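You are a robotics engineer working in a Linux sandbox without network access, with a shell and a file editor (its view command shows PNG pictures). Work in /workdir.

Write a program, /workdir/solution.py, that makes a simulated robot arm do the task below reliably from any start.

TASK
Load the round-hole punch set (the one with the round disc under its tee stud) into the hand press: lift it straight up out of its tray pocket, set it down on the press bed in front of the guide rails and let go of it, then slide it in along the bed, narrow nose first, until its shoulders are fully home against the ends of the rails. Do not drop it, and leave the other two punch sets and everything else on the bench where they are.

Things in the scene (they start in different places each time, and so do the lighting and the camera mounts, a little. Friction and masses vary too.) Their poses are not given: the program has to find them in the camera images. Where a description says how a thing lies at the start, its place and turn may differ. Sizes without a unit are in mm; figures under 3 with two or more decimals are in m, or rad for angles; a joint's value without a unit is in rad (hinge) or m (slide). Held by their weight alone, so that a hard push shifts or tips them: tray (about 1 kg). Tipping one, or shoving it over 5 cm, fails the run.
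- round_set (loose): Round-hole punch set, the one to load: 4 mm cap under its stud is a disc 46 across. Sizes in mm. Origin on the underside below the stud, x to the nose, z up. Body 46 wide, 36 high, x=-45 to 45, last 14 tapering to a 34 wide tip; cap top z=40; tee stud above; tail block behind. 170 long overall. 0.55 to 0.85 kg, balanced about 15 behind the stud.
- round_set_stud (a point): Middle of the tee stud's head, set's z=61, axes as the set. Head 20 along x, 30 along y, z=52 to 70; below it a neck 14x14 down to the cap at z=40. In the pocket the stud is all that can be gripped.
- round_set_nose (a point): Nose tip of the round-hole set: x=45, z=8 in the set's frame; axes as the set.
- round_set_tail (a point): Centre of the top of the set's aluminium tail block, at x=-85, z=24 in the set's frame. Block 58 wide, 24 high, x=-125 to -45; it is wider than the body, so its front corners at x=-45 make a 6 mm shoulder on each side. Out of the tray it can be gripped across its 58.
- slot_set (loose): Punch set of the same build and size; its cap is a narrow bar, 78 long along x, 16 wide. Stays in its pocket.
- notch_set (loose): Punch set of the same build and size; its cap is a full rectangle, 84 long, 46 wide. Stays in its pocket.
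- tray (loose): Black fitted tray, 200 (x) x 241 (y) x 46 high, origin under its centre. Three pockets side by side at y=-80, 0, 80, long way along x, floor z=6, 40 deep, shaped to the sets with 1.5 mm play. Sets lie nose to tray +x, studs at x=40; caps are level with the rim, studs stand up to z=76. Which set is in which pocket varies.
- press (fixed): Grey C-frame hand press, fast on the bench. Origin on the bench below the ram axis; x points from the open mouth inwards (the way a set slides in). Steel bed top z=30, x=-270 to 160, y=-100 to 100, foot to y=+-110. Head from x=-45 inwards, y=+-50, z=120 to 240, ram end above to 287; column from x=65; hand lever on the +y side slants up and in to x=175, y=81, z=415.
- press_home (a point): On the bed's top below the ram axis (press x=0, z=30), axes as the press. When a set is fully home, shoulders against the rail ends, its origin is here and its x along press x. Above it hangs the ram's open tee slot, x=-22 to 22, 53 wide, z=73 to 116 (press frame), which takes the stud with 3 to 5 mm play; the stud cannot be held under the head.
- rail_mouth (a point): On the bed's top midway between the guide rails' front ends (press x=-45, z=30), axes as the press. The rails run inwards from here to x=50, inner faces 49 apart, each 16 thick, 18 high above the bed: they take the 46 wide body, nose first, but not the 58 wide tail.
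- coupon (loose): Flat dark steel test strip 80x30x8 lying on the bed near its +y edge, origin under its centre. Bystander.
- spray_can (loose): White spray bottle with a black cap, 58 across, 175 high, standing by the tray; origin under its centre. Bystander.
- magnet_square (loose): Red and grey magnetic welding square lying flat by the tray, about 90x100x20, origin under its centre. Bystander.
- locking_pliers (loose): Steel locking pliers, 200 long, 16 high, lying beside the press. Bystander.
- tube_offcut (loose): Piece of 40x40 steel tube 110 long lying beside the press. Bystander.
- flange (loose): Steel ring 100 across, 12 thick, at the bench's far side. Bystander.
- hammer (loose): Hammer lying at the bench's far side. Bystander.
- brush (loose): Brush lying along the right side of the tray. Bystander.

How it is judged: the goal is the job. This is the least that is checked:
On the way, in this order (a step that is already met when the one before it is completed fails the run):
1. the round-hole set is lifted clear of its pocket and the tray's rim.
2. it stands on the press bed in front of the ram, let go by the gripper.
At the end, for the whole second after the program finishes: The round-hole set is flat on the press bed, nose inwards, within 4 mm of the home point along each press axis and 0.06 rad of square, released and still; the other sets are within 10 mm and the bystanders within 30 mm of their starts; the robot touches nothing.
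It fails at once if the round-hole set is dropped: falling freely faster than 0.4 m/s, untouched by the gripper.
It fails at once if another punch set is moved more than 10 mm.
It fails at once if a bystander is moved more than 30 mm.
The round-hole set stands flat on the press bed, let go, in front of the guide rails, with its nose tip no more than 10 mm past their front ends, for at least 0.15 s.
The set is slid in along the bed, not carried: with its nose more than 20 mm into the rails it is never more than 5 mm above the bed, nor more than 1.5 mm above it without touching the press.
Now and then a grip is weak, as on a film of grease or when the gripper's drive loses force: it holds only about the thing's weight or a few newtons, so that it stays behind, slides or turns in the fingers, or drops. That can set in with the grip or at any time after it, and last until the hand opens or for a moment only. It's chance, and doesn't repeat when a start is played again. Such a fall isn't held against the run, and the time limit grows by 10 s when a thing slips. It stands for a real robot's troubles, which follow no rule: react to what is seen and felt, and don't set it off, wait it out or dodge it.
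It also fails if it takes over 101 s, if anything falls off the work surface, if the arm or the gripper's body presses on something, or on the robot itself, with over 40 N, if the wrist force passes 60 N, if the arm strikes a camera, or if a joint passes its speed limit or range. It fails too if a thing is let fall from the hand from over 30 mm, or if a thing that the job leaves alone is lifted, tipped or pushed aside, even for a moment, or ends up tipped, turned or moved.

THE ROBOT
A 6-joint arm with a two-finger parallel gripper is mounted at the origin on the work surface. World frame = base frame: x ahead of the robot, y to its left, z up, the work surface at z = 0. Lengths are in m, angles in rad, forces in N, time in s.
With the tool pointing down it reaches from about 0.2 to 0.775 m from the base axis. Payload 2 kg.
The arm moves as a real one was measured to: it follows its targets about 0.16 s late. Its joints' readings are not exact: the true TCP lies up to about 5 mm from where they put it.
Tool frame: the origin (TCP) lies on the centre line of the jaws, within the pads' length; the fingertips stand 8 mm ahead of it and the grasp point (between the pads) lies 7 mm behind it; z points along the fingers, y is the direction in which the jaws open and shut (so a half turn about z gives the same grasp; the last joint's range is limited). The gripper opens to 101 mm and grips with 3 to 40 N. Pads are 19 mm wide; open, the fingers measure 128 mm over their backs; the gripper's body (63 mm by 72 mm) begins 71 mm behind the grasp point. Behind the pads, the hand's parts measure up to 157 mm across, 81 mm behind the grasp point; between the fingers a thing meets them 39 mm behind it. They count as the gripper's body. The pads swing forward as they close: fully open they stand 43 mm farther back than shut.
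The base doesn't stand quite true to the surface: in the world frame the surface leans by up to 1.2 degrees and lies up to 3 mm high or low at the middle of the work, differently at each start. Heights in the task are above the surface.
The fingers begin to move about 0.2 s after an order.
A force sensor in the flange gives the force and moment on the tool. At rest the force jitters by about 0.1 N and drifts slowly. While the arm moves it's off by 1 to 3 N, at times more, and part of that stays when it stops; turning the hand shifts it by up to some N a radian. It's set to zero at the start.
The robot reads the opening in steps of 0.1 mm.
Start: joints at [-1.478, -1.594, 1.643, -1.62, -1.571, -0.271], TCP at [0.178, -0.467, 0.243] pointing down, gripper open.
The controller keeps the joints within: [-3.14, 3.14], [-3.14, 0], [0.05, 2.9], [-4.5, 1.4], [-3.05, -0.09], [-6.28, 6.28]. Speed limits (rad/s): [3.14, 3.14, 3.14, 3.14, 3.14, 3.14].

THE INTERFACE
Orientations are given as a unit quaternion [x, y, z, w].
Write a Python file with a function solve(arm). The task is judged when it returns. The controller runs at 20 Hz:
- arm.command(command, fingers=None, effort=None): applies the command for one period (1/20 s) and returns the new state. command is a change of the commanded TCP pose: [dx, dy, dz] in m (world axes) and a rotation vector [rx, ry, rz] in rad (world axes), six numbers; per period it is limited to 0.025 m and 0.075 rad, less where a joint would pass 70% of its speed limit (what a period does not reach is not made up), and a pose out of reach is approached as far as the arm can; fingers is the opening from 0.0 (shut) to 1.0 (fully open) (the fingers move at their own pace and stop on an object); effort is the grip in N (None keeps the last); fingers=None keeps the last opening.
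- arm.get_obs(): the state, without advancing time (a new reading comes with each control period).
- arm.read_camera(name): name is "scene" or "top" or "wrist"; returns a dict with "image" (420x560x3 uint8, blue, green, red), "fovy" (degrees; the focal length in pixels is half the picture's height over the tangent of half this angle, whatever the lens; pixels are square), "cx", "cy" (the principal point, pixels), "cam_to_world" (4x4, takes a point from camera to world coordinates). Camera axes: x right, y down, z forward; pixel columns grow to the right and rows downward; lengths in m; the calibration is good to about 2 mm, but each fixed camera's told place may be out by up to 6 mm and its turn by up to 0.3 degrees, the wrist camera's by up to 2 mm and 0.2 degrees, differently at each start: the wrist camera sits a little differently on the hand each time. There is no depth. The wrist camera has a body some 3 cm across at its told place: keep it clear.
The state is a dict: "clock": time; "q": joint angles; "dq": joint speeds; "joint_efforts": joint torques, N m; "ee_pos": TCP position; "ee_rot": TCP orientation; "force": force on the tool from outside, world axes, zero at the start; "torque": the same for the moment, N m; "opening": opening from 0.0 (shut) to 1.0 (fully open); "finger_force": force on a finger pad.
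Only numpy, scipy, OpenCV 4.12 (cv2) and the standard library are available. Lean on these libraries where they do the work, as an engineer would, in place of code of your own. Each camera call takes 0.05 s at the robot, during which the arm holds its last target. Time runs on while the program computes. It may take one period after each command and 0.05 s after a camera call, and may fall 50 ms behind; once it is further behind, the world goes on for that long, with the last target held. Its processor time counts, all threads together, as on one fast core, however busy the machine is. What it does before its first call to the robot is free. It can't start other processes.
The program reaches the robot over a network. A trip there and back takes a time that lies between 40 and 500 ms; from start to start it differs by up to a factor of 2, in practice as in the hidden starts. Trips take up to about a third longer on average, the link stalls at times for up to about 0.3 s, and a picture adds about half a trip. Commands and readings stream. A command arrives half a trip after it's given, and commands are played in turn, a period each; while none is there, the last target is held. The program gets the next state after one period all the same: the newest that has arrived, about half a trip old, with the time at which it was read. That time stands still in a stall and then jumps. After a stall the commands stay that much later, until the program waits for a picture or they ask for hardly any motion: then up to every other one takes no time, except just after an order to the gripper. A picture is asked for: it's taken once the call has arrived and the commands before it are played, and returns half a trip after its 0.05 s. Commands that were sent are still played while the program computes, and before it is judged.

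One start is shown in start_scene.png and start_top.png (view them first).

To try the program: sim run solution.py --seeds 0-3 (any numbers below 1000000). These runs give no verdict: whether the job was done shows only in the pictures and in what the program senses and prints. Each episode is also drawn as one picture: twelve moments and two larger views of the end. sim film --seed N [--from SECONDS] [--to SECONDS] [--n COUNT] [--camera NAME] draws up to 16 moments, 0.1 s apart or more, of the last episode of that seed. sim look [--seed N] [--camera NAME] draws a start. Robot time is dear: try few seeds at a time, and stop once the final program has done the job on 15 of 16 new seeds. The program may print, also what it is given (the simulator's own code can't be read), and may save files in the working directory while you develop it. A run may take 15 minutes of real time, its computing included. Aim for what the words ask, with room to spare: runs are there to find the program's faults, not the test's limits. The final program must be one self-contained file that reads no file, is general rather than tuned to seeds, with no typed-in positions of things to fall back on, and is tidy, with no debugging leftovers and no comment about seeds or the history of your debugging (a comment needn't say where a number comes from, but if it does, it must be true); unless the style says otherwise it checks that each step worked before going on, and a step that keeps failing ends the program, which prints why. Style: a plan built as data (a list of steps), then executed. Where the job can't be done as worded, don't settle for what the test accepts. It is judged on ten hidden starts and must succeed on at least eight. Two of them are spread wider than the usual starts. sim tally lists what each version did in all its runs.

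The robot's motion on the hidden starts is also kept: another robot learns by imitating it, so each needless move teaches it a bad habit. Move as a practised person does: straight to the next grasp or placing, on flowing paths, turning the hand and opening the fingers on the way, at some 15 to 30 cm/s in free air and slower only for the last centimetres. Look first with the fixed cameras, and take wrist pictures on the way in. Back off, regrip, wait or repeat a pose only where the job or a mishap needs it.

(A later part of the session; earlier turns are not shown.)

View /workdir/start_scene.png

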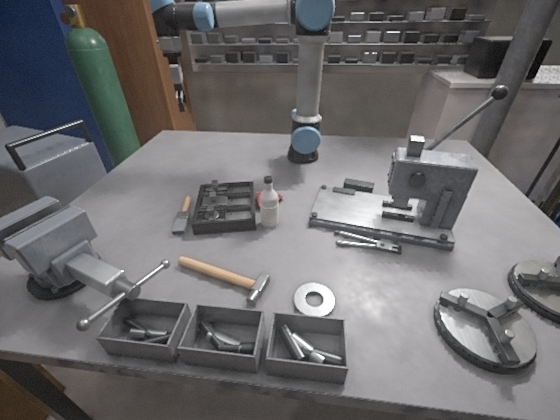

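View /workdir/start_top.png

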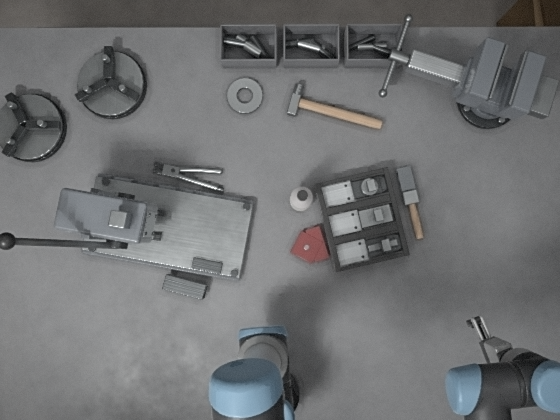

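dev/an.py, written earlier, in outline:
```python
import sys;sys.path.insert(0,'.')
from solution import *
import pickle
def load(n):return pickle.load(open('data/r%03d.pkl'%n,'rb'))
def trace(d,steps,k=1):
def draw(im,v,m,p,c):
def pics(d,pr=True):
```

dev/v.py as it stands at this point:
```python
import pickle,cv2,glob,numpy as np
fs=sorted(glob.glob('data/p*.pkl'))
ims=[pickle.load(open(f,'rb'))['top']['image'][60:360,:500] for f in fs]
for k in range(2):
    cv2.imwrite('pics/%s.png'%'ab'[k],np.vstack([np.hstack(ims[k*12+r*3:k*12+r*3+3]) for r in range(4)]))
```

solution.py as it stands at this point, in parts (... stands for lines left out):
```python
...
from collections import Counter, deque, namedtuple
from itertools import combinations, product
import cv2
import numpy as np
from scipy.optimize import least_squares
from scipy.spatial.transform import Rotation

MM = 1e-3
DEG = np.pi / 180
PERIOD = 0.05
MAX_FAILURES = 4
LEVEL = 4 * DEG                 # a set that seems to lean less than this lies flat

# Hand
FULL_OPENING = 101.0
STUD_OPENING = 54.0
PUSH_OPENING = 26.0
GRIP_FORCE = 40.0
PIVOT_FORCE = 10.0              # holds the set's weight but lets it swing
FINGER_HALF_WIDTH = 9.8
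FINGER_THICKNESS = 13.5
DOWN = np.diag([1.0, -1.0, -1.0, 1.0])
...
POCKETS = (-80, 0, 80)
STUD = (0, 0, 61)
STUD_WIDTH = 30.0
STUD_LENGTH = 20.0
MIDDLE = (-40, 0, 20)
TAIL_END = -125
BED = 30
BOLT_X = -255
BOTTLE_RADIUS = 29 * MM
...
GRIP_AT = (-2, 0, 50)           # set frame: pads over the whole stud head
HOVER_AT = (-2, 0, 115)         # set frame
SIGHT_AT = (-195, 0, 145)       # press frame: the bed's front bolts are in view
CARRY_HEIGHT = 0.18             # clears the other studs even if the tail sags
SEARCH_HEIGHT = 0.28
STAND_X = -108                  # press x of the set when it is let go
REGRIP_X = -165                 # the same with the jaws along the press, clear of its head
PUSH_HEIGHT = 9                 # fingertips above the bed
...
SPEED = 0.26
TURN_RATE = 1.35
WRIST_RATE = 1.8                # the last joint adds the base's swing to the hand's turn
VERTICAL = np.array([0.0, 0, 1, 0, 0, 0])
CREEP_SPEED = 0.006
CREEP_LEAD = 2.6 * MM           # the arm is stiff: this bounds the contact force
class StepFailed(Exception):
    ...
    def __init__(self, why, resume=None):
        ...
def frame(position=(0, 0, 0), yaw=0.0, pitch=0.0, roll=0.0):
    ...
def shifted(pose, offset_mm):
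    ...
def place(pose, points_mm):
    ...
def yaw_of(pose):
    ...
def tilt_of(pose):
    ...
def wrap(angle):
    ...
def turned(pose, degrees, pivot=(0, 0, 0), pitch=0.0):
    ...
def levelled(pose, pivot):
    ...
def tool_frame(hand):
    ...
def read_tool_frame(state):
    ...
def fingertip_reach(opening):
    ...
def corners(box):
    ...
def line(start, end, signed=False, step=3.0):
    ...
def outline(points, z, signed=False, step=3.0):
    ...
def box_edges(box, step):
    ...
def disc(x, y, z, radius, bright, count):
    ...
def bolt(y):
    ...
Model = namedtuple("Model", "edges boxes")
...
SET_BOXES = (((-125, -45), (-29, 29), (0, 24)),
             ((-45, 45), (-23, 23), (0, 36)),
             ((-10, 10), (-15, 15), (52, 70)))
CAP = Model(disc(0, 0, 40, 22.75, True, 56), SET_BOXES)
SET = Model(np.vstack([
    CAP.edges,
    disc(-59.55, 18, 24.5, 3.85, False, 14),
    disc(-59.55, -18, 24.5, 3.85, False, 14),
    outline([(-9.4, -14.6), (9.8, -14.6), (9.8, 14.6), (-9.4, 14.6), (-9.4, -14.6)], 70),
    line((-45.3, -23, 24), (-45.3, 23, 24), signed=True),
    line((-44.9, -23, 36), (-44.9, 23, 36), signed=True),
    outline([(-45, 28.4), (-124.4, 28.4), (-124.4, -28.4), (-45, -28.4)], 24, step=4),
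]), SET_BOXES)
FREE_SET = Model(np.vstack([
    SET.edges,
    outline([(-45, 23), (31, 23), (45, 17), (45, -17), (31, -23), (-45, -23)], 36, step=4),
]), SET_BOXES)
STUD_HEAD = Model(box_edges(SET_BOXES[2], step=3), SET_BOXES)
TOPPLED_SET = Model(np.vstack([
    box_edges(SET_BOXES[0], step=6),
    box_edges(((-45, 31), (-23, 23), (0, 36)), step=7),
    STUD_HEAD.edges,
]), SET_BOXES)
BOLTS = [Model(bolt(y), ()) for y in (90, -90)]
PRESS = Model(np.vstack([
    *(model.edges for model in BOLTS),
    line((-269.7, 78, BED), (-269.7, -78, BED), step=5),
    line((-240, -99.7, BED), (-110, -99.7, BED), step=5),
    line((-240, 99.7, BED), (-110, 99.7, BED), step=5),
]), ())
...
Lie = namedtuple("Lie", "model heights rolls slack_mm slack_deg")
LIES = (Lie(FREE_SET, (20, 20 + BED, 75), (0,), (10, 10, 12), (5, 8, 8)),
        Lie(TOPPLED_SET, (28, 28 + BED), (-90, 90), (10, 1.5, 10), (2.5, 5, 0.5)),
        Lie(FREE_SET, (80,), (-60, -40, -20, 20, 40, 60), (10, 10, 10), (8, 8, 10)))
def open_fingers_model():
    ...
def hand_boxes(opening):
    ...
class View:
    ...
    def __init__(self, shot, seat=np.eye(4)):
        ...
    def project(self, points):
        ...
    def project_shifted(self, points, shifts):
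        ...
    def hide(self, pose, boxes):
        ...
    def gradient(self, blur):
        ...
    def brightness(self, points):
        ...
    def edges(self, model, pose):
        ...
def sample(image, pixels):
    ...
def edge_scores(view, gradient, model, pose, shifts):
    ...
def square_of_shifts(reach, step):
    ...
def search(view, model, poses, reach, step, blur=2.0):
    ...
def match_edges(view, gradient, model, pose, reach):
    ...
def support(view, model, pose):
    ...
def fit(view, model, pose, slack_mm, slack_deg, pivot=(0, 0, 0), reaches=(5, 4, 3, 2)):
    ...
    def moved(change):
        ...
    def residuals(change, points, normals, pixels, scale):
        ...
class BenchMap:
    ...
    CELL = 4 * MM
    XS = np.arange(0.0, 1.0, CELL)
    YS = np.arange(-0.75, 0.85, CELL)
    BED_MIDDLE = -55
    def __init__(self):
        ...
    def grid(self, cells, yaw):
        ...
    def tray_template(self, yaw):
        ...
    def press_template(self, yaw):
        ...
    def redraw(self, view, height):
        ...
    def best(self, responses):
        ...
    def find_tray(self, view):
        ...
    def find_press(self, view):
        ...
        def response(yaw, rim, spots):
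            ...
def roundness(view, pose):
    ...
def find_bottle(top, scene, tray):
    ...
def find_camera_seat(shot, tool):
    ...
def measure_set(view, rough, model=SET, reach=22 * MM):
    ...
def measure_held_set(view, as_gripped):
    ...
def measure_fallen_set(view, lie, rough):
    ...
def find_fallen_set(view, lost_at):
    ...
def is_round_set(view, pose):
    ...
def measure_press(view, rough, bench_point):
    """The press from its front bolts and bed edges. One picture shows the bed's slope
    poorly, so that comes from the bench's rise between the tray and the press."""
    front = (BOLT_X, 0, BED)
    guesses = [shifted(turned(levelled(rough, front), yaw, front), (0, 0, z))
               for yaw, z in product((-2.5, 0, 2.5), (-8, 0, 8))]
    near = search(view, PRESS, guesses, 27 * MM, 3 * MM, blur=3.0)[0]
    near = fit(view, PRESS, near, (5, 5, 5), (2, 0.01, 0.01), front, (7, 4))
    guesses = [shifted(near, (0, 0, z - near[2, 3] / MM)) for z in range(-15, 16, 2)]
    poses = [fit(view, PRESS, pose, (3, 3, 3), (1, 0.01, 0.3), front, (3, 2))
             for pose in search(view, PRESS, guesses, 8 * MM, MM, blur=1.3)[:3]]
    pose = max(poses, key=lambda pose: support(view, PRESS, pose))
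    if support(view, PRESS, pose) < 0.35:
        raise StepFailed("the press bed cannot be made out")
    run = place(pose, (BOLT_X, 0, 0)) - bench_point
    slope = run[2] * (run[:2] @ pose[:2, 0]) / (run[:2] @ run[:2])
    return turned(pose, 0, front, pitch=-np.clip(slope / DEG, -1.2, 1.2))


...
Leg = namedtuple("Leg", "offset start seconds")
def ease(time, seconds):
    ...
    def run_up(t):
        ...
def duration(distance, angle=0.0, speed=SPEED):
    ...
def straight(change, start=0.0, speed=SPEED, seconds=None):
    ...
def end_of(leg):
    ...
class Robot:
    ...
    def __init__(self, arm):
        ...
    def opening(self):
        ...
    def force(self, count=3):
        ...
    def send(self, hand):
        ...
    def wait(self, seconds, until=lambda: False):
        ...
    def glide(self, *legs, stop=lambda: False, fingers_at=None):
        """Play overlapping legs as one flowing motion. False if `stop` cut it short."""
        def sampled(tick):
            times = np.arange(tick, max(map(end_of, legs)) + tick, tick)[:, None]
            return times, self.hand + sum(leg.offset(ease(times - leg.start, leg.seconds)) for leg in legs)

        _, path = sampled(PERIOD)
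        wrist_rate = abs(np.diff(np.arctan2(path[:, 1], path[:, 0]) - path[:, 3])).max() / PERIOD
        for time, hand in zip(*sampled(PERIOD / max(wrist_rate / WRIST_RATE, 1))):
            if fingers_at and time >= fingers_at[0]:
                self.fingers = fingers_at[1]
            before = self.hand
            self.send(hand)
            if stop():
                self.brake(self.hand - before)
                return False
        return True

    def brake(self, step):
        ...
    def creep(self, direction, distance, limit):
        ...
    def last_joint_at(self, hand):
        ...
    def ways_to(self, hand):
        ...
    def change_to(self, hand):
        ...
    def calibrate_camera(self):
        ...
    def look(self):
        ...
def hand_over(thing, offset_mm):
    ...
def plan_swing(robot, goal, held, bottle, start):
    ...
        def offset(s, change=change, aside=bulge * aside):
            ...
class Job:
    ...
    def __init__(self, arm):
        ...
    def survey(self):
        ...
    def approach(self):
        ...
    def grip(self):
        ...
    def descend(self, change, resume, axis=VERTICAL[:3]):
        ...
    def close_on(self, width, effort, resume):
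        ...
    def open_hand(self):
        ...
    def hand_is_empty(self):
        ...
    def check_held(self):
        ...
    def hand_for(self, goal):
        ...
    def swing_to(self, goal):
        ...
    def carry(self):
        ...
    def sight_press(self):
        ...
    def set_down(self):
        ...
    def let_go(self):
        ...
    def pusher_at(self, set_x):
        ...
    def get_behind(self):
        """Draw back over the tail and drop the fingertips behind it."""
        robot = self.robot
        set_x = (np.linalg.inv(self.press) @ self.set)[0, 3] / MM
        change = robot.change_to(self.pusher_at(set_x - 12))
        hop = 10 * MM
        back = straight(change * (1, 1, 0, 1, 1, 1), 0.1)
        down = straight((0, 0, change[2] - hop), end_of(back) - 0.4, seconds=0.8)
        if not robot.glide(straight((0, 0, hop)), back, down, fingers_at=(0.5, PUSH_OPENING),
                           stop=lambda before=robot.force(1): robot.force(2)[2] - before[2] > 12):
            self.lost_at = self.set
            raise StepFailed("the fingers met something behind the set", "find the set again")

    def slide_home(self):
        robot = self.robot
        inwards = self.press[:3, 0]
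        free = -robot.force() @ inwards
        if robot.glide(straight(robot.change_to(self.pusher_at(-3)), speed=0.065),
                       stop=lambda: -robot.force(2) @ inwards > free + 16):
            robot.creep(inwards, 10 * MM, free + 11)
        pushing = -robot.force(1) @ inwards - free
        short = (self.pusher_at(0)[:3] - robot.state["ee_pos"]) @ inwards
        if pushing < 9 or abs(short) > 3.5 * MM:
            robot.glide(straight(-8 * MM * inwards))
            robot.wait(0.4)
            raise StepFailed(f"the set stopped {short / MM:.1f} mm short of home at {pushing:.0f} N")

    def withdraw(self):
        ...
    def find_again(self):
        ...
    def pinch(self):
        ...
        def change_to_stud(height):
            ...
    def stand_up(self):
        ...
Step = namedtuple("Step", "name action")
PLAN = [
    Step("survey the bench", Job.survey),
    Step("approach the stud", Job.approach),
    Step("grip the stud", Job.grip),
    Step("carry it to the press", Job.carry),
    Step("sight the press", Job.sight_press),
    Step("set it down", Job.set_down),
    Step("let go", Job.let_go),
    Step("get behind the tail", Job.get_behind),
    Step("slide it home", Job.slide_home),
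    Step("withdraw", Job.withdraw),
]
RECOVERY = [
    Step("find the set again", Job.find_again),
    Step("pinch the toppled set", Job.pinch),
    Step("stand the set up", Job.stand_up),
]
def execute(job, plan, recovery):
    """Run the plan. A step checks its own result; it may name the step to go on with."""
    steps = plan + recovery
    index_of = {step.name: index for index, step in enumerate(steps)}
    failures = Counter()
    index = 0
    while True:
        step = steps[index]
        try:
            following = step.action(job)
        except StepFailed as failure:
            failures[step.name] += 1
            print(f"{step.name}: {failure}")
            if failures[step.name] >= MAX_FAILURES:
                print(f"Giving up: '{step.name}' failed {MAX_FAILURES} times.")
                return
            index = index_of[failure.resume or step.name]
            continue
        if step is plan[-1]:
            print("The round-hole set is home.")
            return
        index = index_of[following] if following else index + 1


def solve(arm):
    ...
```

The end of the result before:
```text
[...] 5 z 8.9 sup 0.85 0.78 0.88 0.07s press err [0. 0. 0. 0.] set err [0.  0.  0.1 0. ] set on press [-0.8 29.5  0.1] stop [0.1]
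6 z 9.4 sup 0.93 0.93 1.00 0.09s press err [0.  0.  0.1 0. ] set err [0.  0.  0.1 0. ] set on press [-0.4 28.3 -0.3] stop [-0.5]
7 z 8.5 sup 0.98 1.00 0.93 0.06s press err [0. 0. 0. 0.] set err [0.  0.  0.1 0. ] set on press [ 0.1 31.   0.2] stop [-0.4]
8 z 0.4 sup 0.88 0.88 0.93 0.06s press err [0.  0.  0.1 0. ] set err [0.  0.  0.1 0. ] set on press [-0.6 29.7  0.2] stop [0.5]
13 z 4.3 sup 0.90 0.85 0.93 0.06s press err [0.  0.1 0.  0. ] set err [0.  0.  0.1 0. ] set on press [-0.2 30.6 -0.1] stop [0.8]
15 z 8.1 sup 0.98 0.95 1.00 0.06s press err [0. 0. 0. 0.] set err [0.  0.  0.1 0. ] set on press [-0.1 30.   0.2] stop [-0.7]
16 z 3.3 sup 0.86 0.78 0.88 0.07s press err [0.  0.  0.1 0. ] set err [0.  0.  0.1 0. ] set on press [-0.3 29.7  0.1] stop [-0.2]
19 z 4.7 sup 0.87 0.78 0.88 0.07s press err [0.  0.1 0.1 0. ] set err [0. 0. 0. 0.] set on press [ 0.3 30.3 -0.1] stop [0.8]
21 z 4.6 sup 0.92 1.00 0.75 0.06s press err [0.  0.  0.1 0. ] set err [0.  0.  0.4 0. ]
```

```bash
cd /workdir; python3 - <<'E'
s=open('solution.py').read()
def rep(a,b):
    global s
    assert s.count(a)==1,(a,s.count(a));s=s.replace(a,b)
rep("    if support(view, PRESS, pose) < 0.35:","    if min(support(view, model, pose) for model in BOLTS) < 0.4:")
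rep('''        if not robot.glide(straight((0, 0, hop)), back, down, fingers_at=(0.5, PUSH_OPENING),
                           stop=lambda before=robot.force(1): robot.force(2)[2] - before[2] > 12):
            self.lost_at = self.set
''','''        before = robot.force(1)[2]
        if not robot.glide(straight((0, 0, hop)), back, down, fingers_at=(0.5, PUSH_OPENING),
                           stop=lambda: robot.force(2)[2] - before > 12):
''')
rep("MAX_FAILURES = 4","MAX_TRIES = 6")
a=s.index('    failures = Counter()');b=s.index('def solve')
s=s[:a]+'''    tries = Counter()
    index, last_trouble = 0, None
    while True:
        step = steps[index]
        tries[step.name] += 1
        if tries[step.name] > MAX_TRIES:
            print(f"Giving up after {MAX_TRIES} tries of '{step.name}': {last_trouble}")
            return
        try:
            following = step.action(job)
        except StepFailed as failure:
            print(f"{step.name}: {failure}")
            following, last_trouble = failure.resume or step.name, failure
        if following is None and step is plan[-1]:
            print("The round-hole set is home.")
            return
        index = index_of[following] if following else index + 1


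'''+s[b:]
rep('''        """Play overlapping legs as one flowing motion. False if `stop` cut it short."""
''','''        """Play overlapping legs as one flowing motion. False if `stop` cut it short."""

''')
rep('''    def slide_home(self):
''','''    def slide_home(self):
        """Push the set along the bed until it stops, which must be at the home point."""
''')
open('solution.py','w').write(s)
E
python3 -m pyflakes solution.py 2>&1 | head; wc -l solution.py; sed -n 1,200p solution.py; sim run solution.py --seeds 100-107
```

```text
1001 solution.py
"""Load the round-hole punch set into the hand press.

The fixed cameras give the tray, the press and the spray bottle roughly; wrist
pictures on the way in refine the set and the press by fitting edge models. The
set is carried by its stud, stood on the bed and pushed home with the fingertips.

Models and offsets in a thing's own frame are written in mm; all else is in m.
A hand pose is [x, y, z, yaw, pitch, roll], pointing down at zero pitch and roll.
"""
from collections import Counter, deque, namedtuple
from itertools import combinations, product

import cv2
import numpy as np
from scipy.optimize import least_squares
from scipy.spatial.transform import Rotation

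MM = 1e-3
DEG = np.pi / 180
PERIOD = 0.05
MAX_TRIES = 6
LEVEL = 4 * DEG                 # a set that seems to lean less than this lies flat

# Hand
FULL_OPENING = 101.0
STUD_OPENING = 54.0
PUSH_OPENING = 26.0
GRIP_FORCE = 40.0
PIVOT_FORCE = 10.0              # holds the set's weight but lets it swing
FINGER_HALF_WIDTH = 9.8
FINGER_THICKNESS = 13.5
DOWN = np.diag([1.0, -1.0, -1.0, 1.0])

# Things
POCKETS = (-80, 0, 80)
STUD = (0, 0, 61)
STUD_WIDTH = 30.0
STUD_LENGTH = 20.0
MIDDLE = (-40, 0, 20)
TAIL_END = -125
BED = 30
BOLT_X = -255
BOTTLE_RADIUS = 29 * MM

# Places for the TCP
GRIP_AT = (-2, 0, 50)           # set frame: pads over the whole stud head
HOVER_AT = (-2, 0, 115)         # set frame
SIGHT_AT = (-195, 0, 145)       # press frame: the bed's front bolts are in view
CARRY_HEIGHT = 0.18             # clears the other studs even if the tail sags
SEARCH_HEIGHT = 0.28
STAND_X = -108                  # press x of the set when it is let go
REGRIP_X = -165                 # the same with the jaws along the press, clear of its head
PUSH_HEIGHT = 9                 # fingertips above the bed

# Motion
SPEED = 0.26
TURN_RATE = 1.35
WRIST_RATE = 1.8                # the last joint adds the base's swing to the hand's turn
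VERTICAL = np.array([0.0, 0, 1, 0, 0, 0])
CREEP_SPEED = 0.006
CREEP_LEAD = 2.6 * MM           # the arm is stiff: this bounds the contact force


class StepFailed(Exception):
    """A step did not work; the plan goes on from the step named in `resume`."""

    def __init__(self, why, resume=None):
        super().__init__(why)
        self.resume = resume


# ---------------------------------------------------------------- geometry

def frame(position=(0, 0, 0), yaw=0.0, pitch=0.0, roll=0.0):
    pose = np.eye(4)
    pose[:3, :3] = Rotation.from_euler("ZYX", [yaw, pitch, roll]).as_matrix()
    pose[:3, 3] = position
    return pose


def shifted(pose, offset_mm):
    return pose @ frame(np.multiply(offset_mm, MM))


def place(pose, points_mm):
    """Points given in mm in a frame, in m in that frame's parent."""
    return np.multiply(points_mm, MM) @ pose[:3, :3].T + pose[:3, 3]


def yaw_of(pose):
    return np.arctan2(pose[1, 0], pose[0, 0])


def tilt_of(pose):
    return np.arccos(np.clip(pose[2, 2], -1, 1))


def wrap(angle):
    return (angle + np.pi) % (2 * np.pi) - np.pi


def turned(pose, degrees, pivot=(0, 0, 0), pitch=0.0):
    return shifted(shifted(pose, pivot) @ frame(yaw=degrees * DEG, pitch=pitch * DEG),
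                   np.negative(pivot))


def levelled(pose, pivot):
    return shifted(frame(place(pose, pivot), yaw_of(pose)), np.negative(pivot))


def tool_frame(hand):
    return frame(hand[:3], *hand[3:]) @ DOWN


def read_tool_frame(state):
    pose = frame(state["ee_pos"])
    pose[:3, :3] = Rotation.from_quat(state["ee_rot"]).as_matrix()
    return pose


def fingertip_reach(opening):
    """How far the fingertips stand ahead of the TCP (mm); they swing on an arc."""
    link, offset = 55.0, 3.2
    return 8.0 - np.sqrt(link**2 - offset**2) + np.sqrt(link**2 - (offset + opening / 2) ** 2)


def corners(box):
    return np.array(list(product(*box)), float)


# ------------------------------------------------------------- edge models
# A row is a point on an edge, the edge's direction, and a flag that is 1 if the
# left side, seen from the camera, is known to be the brighter one.

def line(start, end, signed=False, step=3.0):
    start, end = np.array(start, float), np.array(end, float)
    length = np.linalg.norm(end - start)
    count = max(int(length / step), 2)
    points = start + np.outer((np.arange(count) + 0.5) / count, end - start)
    return np.c_[points, np.tile((end - start) / length, (count, 1)), np.full(count, signed)]


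def outline(points, z, signed=False, step=3.0):
    return np.vstack([line((*a, z), (*b, z), signed, step) for a, b in zip(points, points[1:])])


def box_edges(box, step):
    return np.vstack([line(a, b, step=step) for a, b in combinations(corners(box), 2)
                      if np.count_nonzero(a - b) == 1])


def disc(x, y, z, radius, bright, count):
    angle = np.linspace(0, 2 * np.pi, count, endpoint=False)
    cos, sin, turn = np.cos(angle), np.sin(angle), 1 if bright else -1
    return np.c_[x + radius * cos, y + radius * sin, np.full(count, z),
                 -turn * sin, turn * cos, np.zeros(count), np.ones(count)]


def bolt(y):
    """A bolt head seen from over the bed's middle: its foot shows inwards, its top outwards."""
    edges = disc(BOLT_X, y, BED + 6, 10.2, False, 40)
    edges[abs(edges[:, 1]) < abs(y), 2] = BED + 1
    return edges


Model = namedtuple("Model", "edges boxes")

# The edges that show in a picture lie a few tenths inside the nominal sizes.
SET_BOXES = (((-125, -45), (-29, 29), (0, 24)),
             ((-45, 45), (-23, 23), (0, 36)),
             ((-10, 10), (-15, 15), (52, 70)))
CAP = Model(disc(0, 0, 40, 22.75, True, 56), SET_BOXES)
SET = Model(np.vstack([
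    CAP.edges,
    disc(-59.55, 18, 24.5, 3.85, False, 14),
    disc(-59.55, -18, 24.5, 3.85, False, 14),
    outline([(-9.4, -14.6), (9.8, -14.6), (9.8, 14.6), (-9.4, 14.6), (-9.4, -14.6)], 70),
    line((-45.3, -23, 24), (-45.3, 23, 24), signed=True),
    line((-44.9, -23, 36), (-44.9, 23, 36), signed=True),
    outline([(-45, 28.4), (-124.4, 28.4), (-124.4, -28.4), (-45, -28.4)], 24, step=4),
]), SET_BOXES)
FREE_SET = Model(np.vstack([
    SET.edges,
    outline([(-45, 23), (31, 23), (45, 17), (45, -17), (31, -23), (-45, -23)], 36, step=4),
]), SET_BOXES)
STUD_HEAD = Model(box_edges(SET_BOXES[2], step=3), SET_BOXES)
TOPPLED_SET = Model(np.vstack([
    box_edges(SET_BOXES[0], step=6),
    box_edges(((-45, 31), (-23, 23), (0, 36)), step=7),
    STUD_HEAD.edges,
]), SET_BOXES)
BOLTS = [Model(bolt(y), ()) for y in (90, -90)]
PRESS = Model(np.vstack([
    *(model.edges for model in BOLTS),
    line((-269.7, 78, BED), (-269.7, -78, BED), step=5),
    line((-240, -99.7, BED), (-110, -99.7, BED), step=5),
    line((-240, 99.7, BED), (-110, 99.7, BED), step=5),
]), ())

# The ways a fallen set may lie: upright, on its side, or leaning on the tray's studs.
seed 100: ran (21.46 s, 0.42 s of it while the program computed)
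  peaks (forces smoothed over 0.04 s; joint_speed as a share of its limit): {'wrist_N': 28.27, 'joint_speed': 0.58}
  printed:
    The round-hole set is home.
seed 101: ran (23.17 s, 0.5 s of it while the program computed)
  peaks (forces smoothed over 0.04 s; joint_speed as a share of its limit): {'wrist_N': 20.52, 'joint_speed': 0.31}
  printed:
    The round-hole set is home.
seed 102: ran (24.61 s, 0.4 s of it while the program computed)
  peaks (forces smoothed over 0.04 s; joint_speed as a share of its limit): {'wrist_N': 25.79, 'joint_speed': 0.34}
  printed:
    The round-hole set is home.
seed 103: ran (24.15 s, 0.42 s of it while the program computed)
  peaks (forces smoothed over 0.04 s; joint_speed as a share of its limit): {'wrist_N': 26.07, 'joint_speed': 0.35}
  printed:
    The round-hole set is home.
seed 104: ran (24.08 s, 0.44 s of it while the program computed)
  peaks (forces smoothed over 0.04 s; joint_speed as a share of its limit): {'wrist_N': 29.85, 'joint_speed': 0.58}
  printed:
    The round-hole set is home.
seed 105: ran (25.63 s, 0.45 s of it while the program computed)
  peaks (forces smoothed over 0.04 s; joint_speed as a share of its limit): {'wrist_N': 28.56, 'joint_speed': 0.32}
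  printed:
    The round-hole set is home.
seed 106: ran (22.07 s, 0.41 s of it while the program computed)
  peaks (forces smoothed over 0.04 s; joint_speed as a share of its limit): {'wrist_N': 24.6, 'joint_speed': 0.38}
  printed:
    The round-hole set is home.
seed 107: ran (24.38 s, 0.46 s of it while the program computed)
  peaks (forces smoothed over 0.04 s; joint_speed as a share of its limit): {'wrist_N': 27.89, 'joint_speed': 0.34}
  printed:
    The round-hole set is home.
seed 100 drawn, picture: /workdir/pics/film_61_100.png
seed 101 drawn, picture: /workdir/pics/film_61_101.png
seed 102 drawn, picture: /workdir/pics/film_61_102.png
seed 103 drawn, picture: /workdir/pics/film_61_103.png
seed 104 drawn, picture: /workdir/pics/film_61_104.png
seed 105 drawn, picture: /workdir/pics/film_61_105.png
seed 106 drawn, picture: /workdir/pics/film_61_106.png
seed 107 drawn, picture: /workdir/pics/film_61_107.png
8 run
```

```bash
cd /workdir; sim run solution.py --seeds 108-115 | grep -v drawn; python3 - <<'E'
import cv2,glob,numpy as np
for k,rg in enumerate((range(100,108),range(108,116))):
    o=[]
    for n in rg:
        im=cv2.imread(glob.glob('pics/film_*_%d.png'%n)[0]);t=np.hstack([cv2.resize(im[675:,:600],(400,300)),im[735:1035,640:1140]]);cv2.putText(t,str(n),(5,290),0,.7,(0,255,255),2);o.append(t)
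    cv2.imwrite('pics/%s.png'%'ab'[k],np.vstack([np.hstack(o[i:i+2]) for i in range(0,8,2)]))
E
```

View /workdir/pics/a.png

View /workdir/pics/b.png

```text
seed 108: ran (23.06 s, 0.47 s of it while the program computed)
  peaks (forces smoothed over 0.04 s; joint_speed as a share of its limit): {'wrist_N': 22.72, 'joint_speed': 0.58}
  printed:
    The round-hole set is home.
seed 109: ran (22.42 s, 0.48 s of it while the program computed)
  peaks (forces smoothed over 0.04 s; joint_speed as a share of its limit): {'wrist_N': 24.17, 'joint_speed': 0.37}
  printed:
    The round-hole set is home.
seed 110: ran (22.27 s, 0.48 s of it while the program computed)
  peaks (forces smoothed over 0.04 s; joint_speed as a share of its limit): {'wrist_N': 18.91, 'joint_speed': 0.38}
  printed:
    The round-hole set is home.
seed 111: ran (24.94 s, 0.38 s of it while the program computed)
  peaks (forces smoothed over 0.04 s; joint_speed as a share of its limit): {'wrist_N': 26.33, 'joint_speed': 0.34}
  printed:
    The round-hole set is home.
seed 112: ran (23.83 s, 0.46 s of it while the program computed)
  peaks (forces smoothed over 0.04 s; joint_speed as a share of its limit): {'wrist_N': 25.94, 'joint_speed': 0.34}
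  printed:
    The round-hole set is home.
seed 113: ran (25.57 s, 0.47 s of it while the program computed)
  peaks (forces smoothed over 0.04 s; joint_speed as a share of its limit): {'wrist_N': 23.8, 'joint_speed': 0.32}
  printed:
    The round-hole set is home.
seed 114: ran (23.11 s, 0.47 s of it while the program computed)
  peaks (forces smoothed over 0.04 s; joint_speed as a share of its limit): {'wrist_N': 20.31, 'joint_speed': 0.36}
  printed:
    The round-hole set is home.
seed 115: ran (23.37 s, 0.42 s of it while the program computed)
  peaks (forces smoothed over 0.04 s; joint_speed as a share of its limit): {'wrist_N': 19.45, 'joint_speed': 0.31}
  printed:
    The round-hole set is home.
8 run
```

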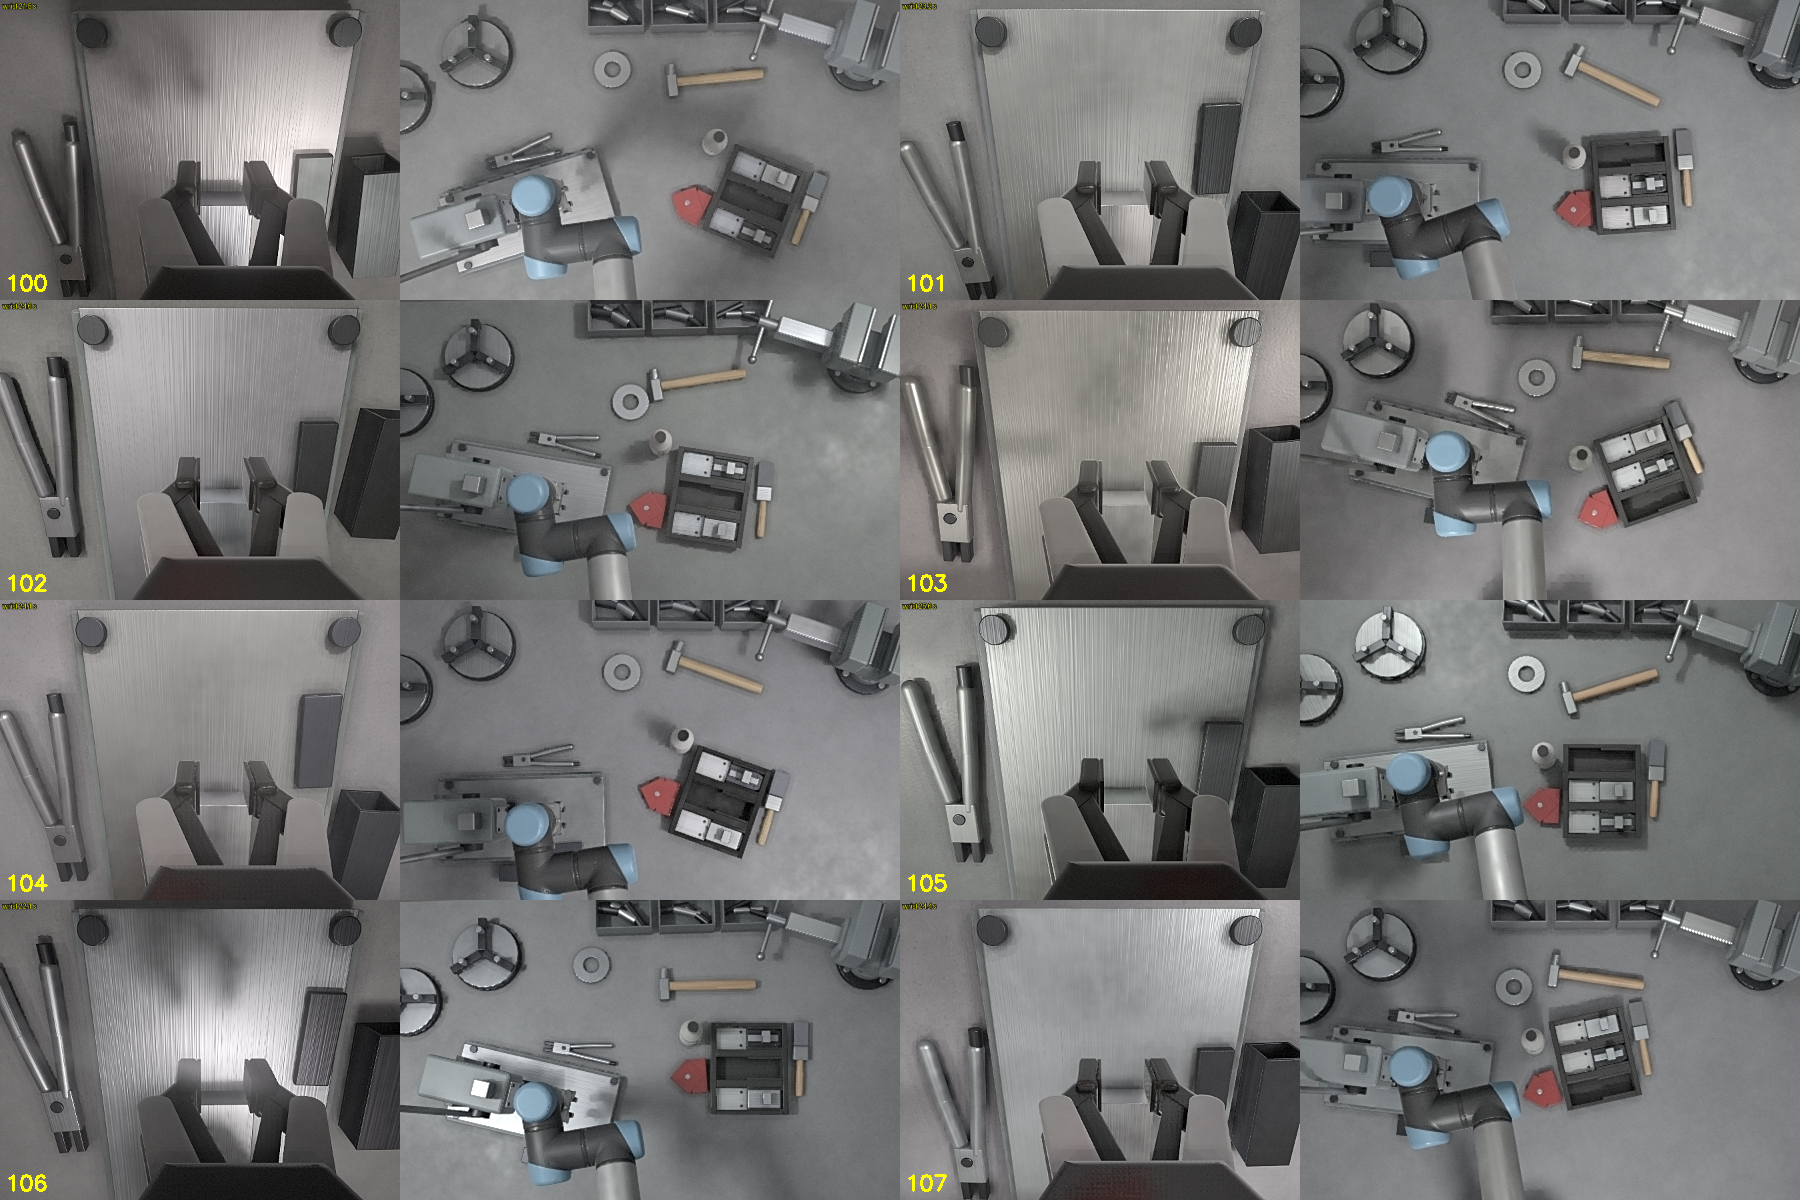

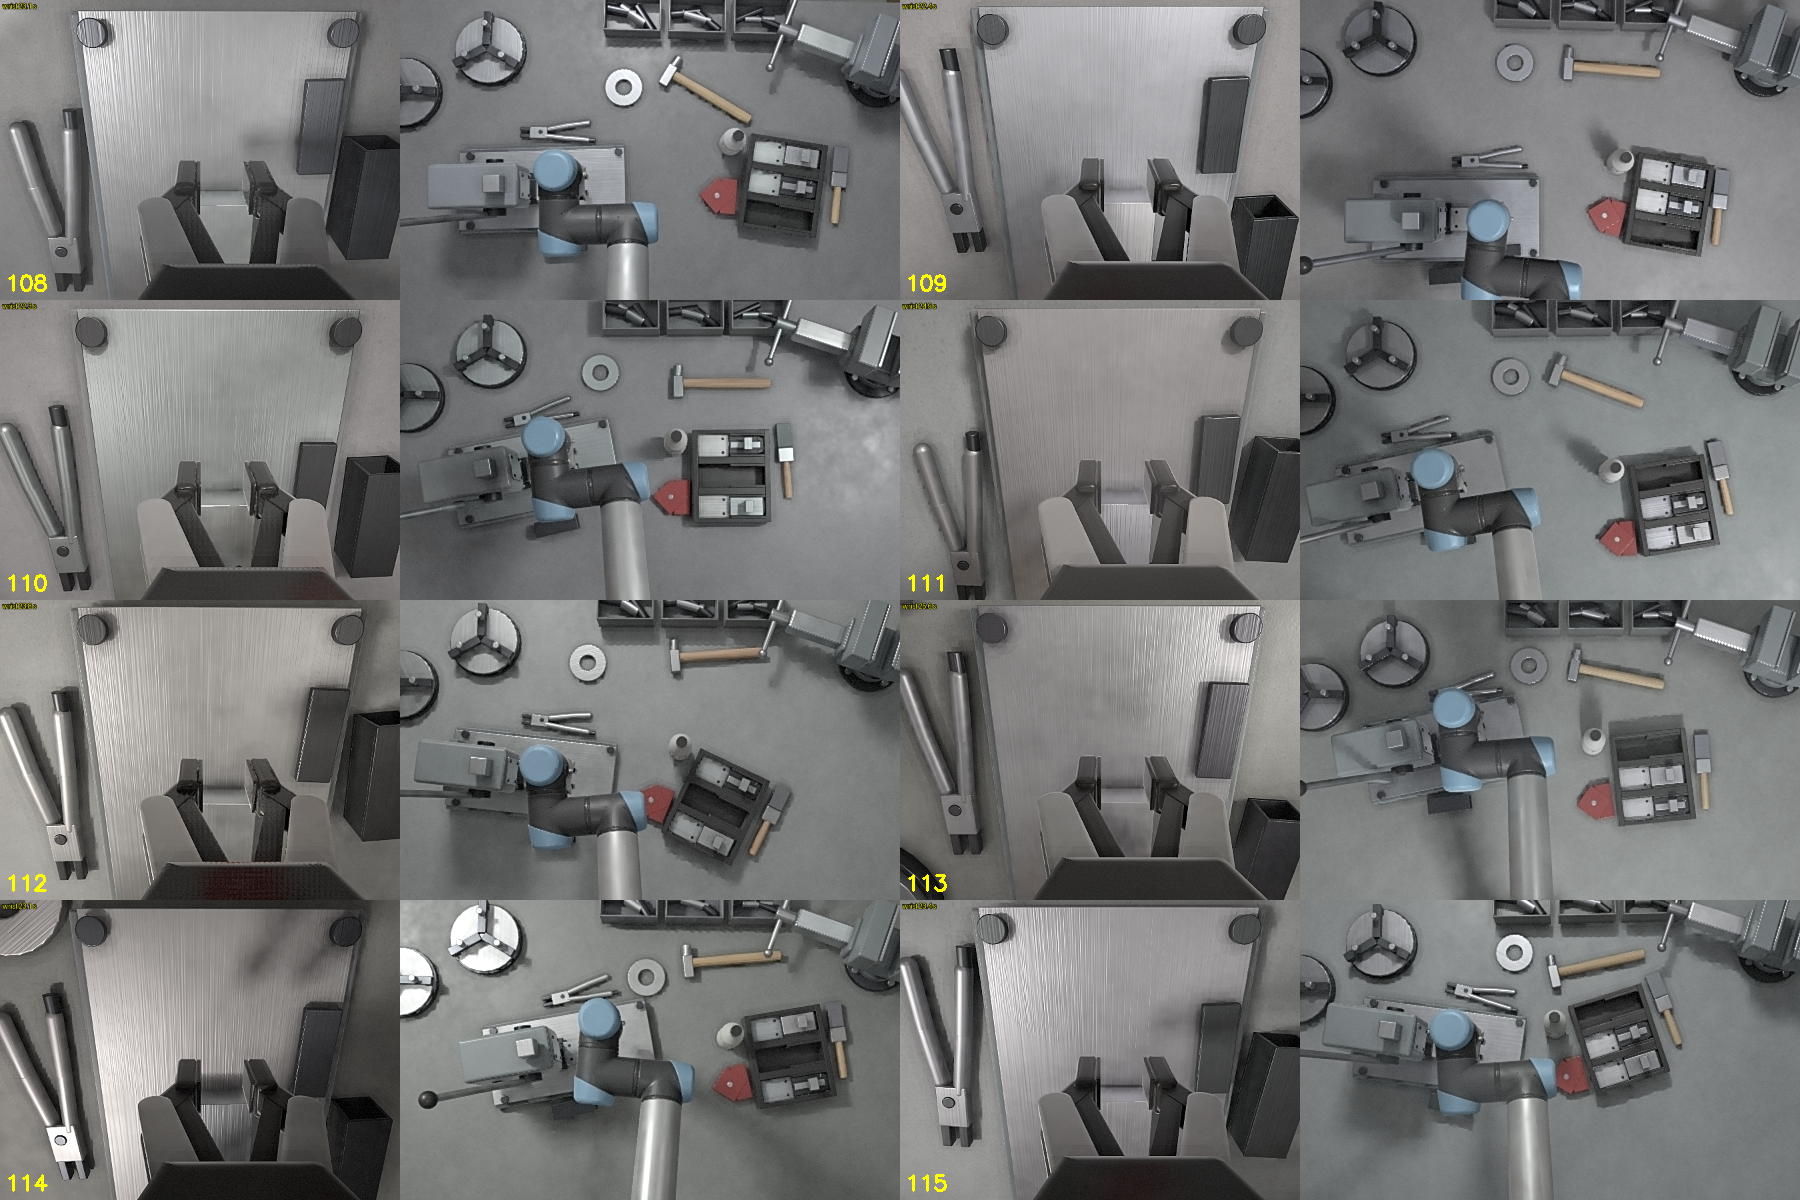

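```bash
cd /workdir; sim film --seed 113 --from 6 --to 21 --n 16 --camera scene; python3 - <<'E'
import sys;sys.path.insert(0,'dev')
from an import *
M=BenchMap()
for n in (0,13,15,16,19,8,2,4,7):
    d=load(n);a=d['pics'][0][2];b=d['pics'][-1][2];v=View(a);t,_=M.find_tray(v);out=[]
    for p in (place(t,(0,0,46)),np.r_[d['ev'][0][4]['bottle'],.15],place(t,(-145,-55,20))):
        u=np.int32(v.project(p));r=45 if not out else 15;g=lambda c:np.float32(cv2.cvtColor(c['image'],6))[u[1]-r:u[1]+r,u[0]-r:u[0]+r]
        w=np.eye(2,3,dtype=np.float32)
        try:_,w=cv2.findTransformECC(g(a),g(b),w,cv2.MOTION_TRANSLATION);out.append(np.hypot(*w[:,2])*2.6)
        except Exception:out.append(np.nan)
    print(n,'tray, bottle, magnet shift mm',np.array(out))
E
sim tally | tail -25; grep -n -i "seed\|debug\|open(" solution.py
```

```text
picture: /workdir/pics/part_1_113.png
0 tray, bottle, magnet shift mm [1.  1.2 0.8]
13 tray, bottle, magnet shift mm [0.3 0.1 0.6]
15 tray, bottle, magnet shift mm [0.6 0.  0.1]
16 tray, bottle, magnet shift mm [0.6 0.1 0.2]
19 tray, bottle, magnet shift mm [0.7 0.  0.2]
8 tray, bottle, magnet shift mm [1.  0.5 0.7]
2 tray, bottle, magnet shift mm [0.2 0.1 1.7]
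4 tray, bottle, magnet shift mm [0.9 0.2 1.3]
7 tray, bottle, magnet shift mm [1.6 0.1 2.4]
version 1, dev/probe.py: 2 runs, on seeds 0-1; peak wrist force 0 N, highest fall 0 mm, largest shift of a thing to be left alone 0 mm
version 2, dev/probe.py: 24 runs, on seeds 0-23; peak wrist force 0 N, highest fall 0 mm, largest shift of a thing to be left alone 0 mm
version 3, dev/ex.py: 1 runs, on seeds 2; peak wrist force 33 N, highest fall 0 mm, largest shift of a thing to be left alone 0 mm
version 4, dev/run.py: 1 runs, on seeds 2; peak wrist force 14 N, highest fall 0 mm, largest shift of a thing to be left alone 0 mm
version 5, dev/run.py: 6 runs, on seeds 3-8; peak wrist force 27 N, highest fall 0 mm, largest shift of a thing to be left alone 0 mm
version 6, dev/run.py: 3 runs, on seeds 2-4; peak wrist force 23 N, highest fall 0 mm, largest shift of a thing to be left alone 0 mm
version 7, dev/run.py: 4 runs, on seeds 2-5; peak wrist force 26 N, highest fall 66 mm, largest shift of a thing to be left alone 10 mm
version 8, dev/run.py: 3 runs, on seeds 2,4,7; peak wrist force 65 N, highest fall 51 mm, largest shift of a thing to be left alone 4 mm
version 9, dev/run.py: 3 runs, on seeds 2,4,7; peak wrist force 28 N, highest fall 43 mm, largest shift of a thing to be left alone 3 mm
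version 10, dev/run.py: 6 runs, on seeds 0,13,15-16,19,21; peak wrist force 61 N, highest fall 0 mm, largest shift of a thing to be left alone 0 mm
version 11, solution.py as it stands: 16 runs, on seeds 100-115; peak wrist force 30 N, highest fall 0 mm, largest shift of a thing to be left alone 0 mm
```

View /workdir/pics/part_1_113.png

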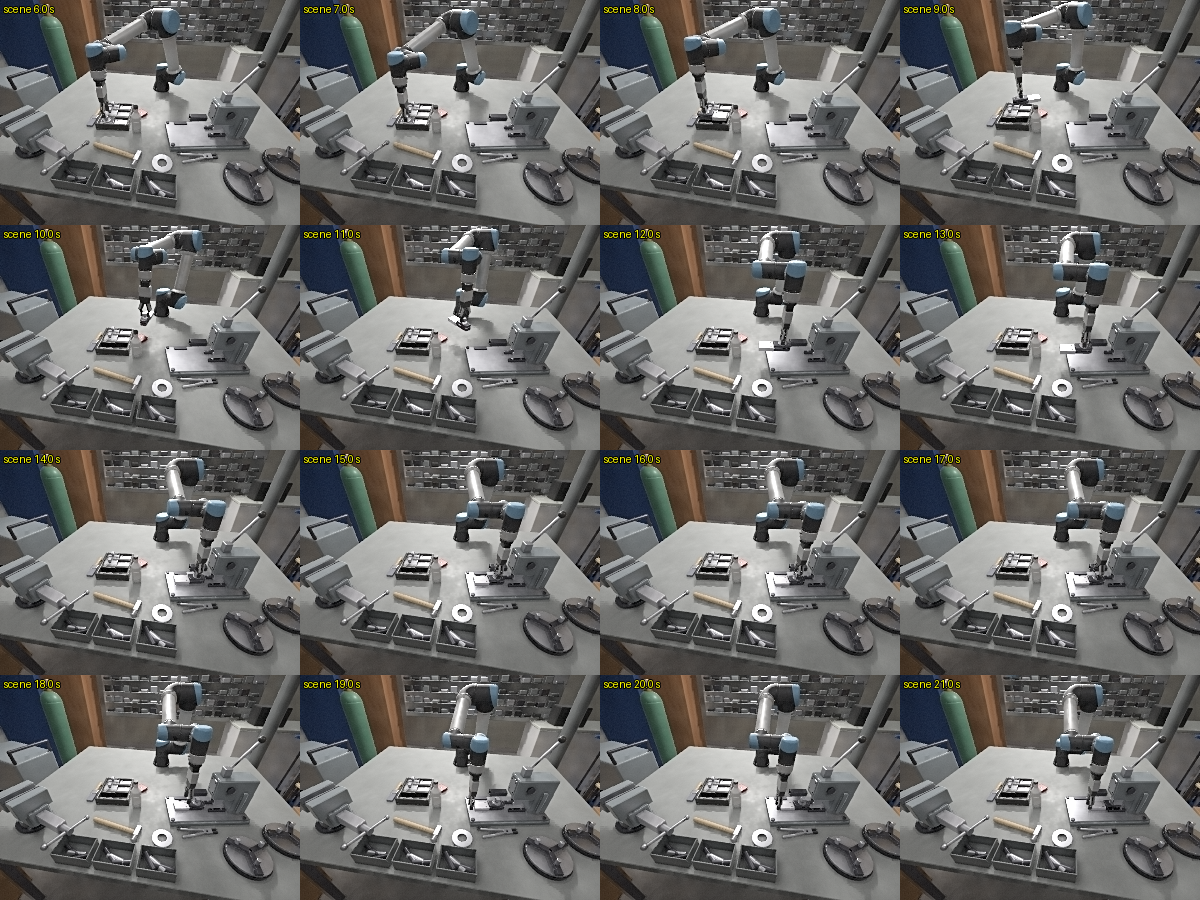

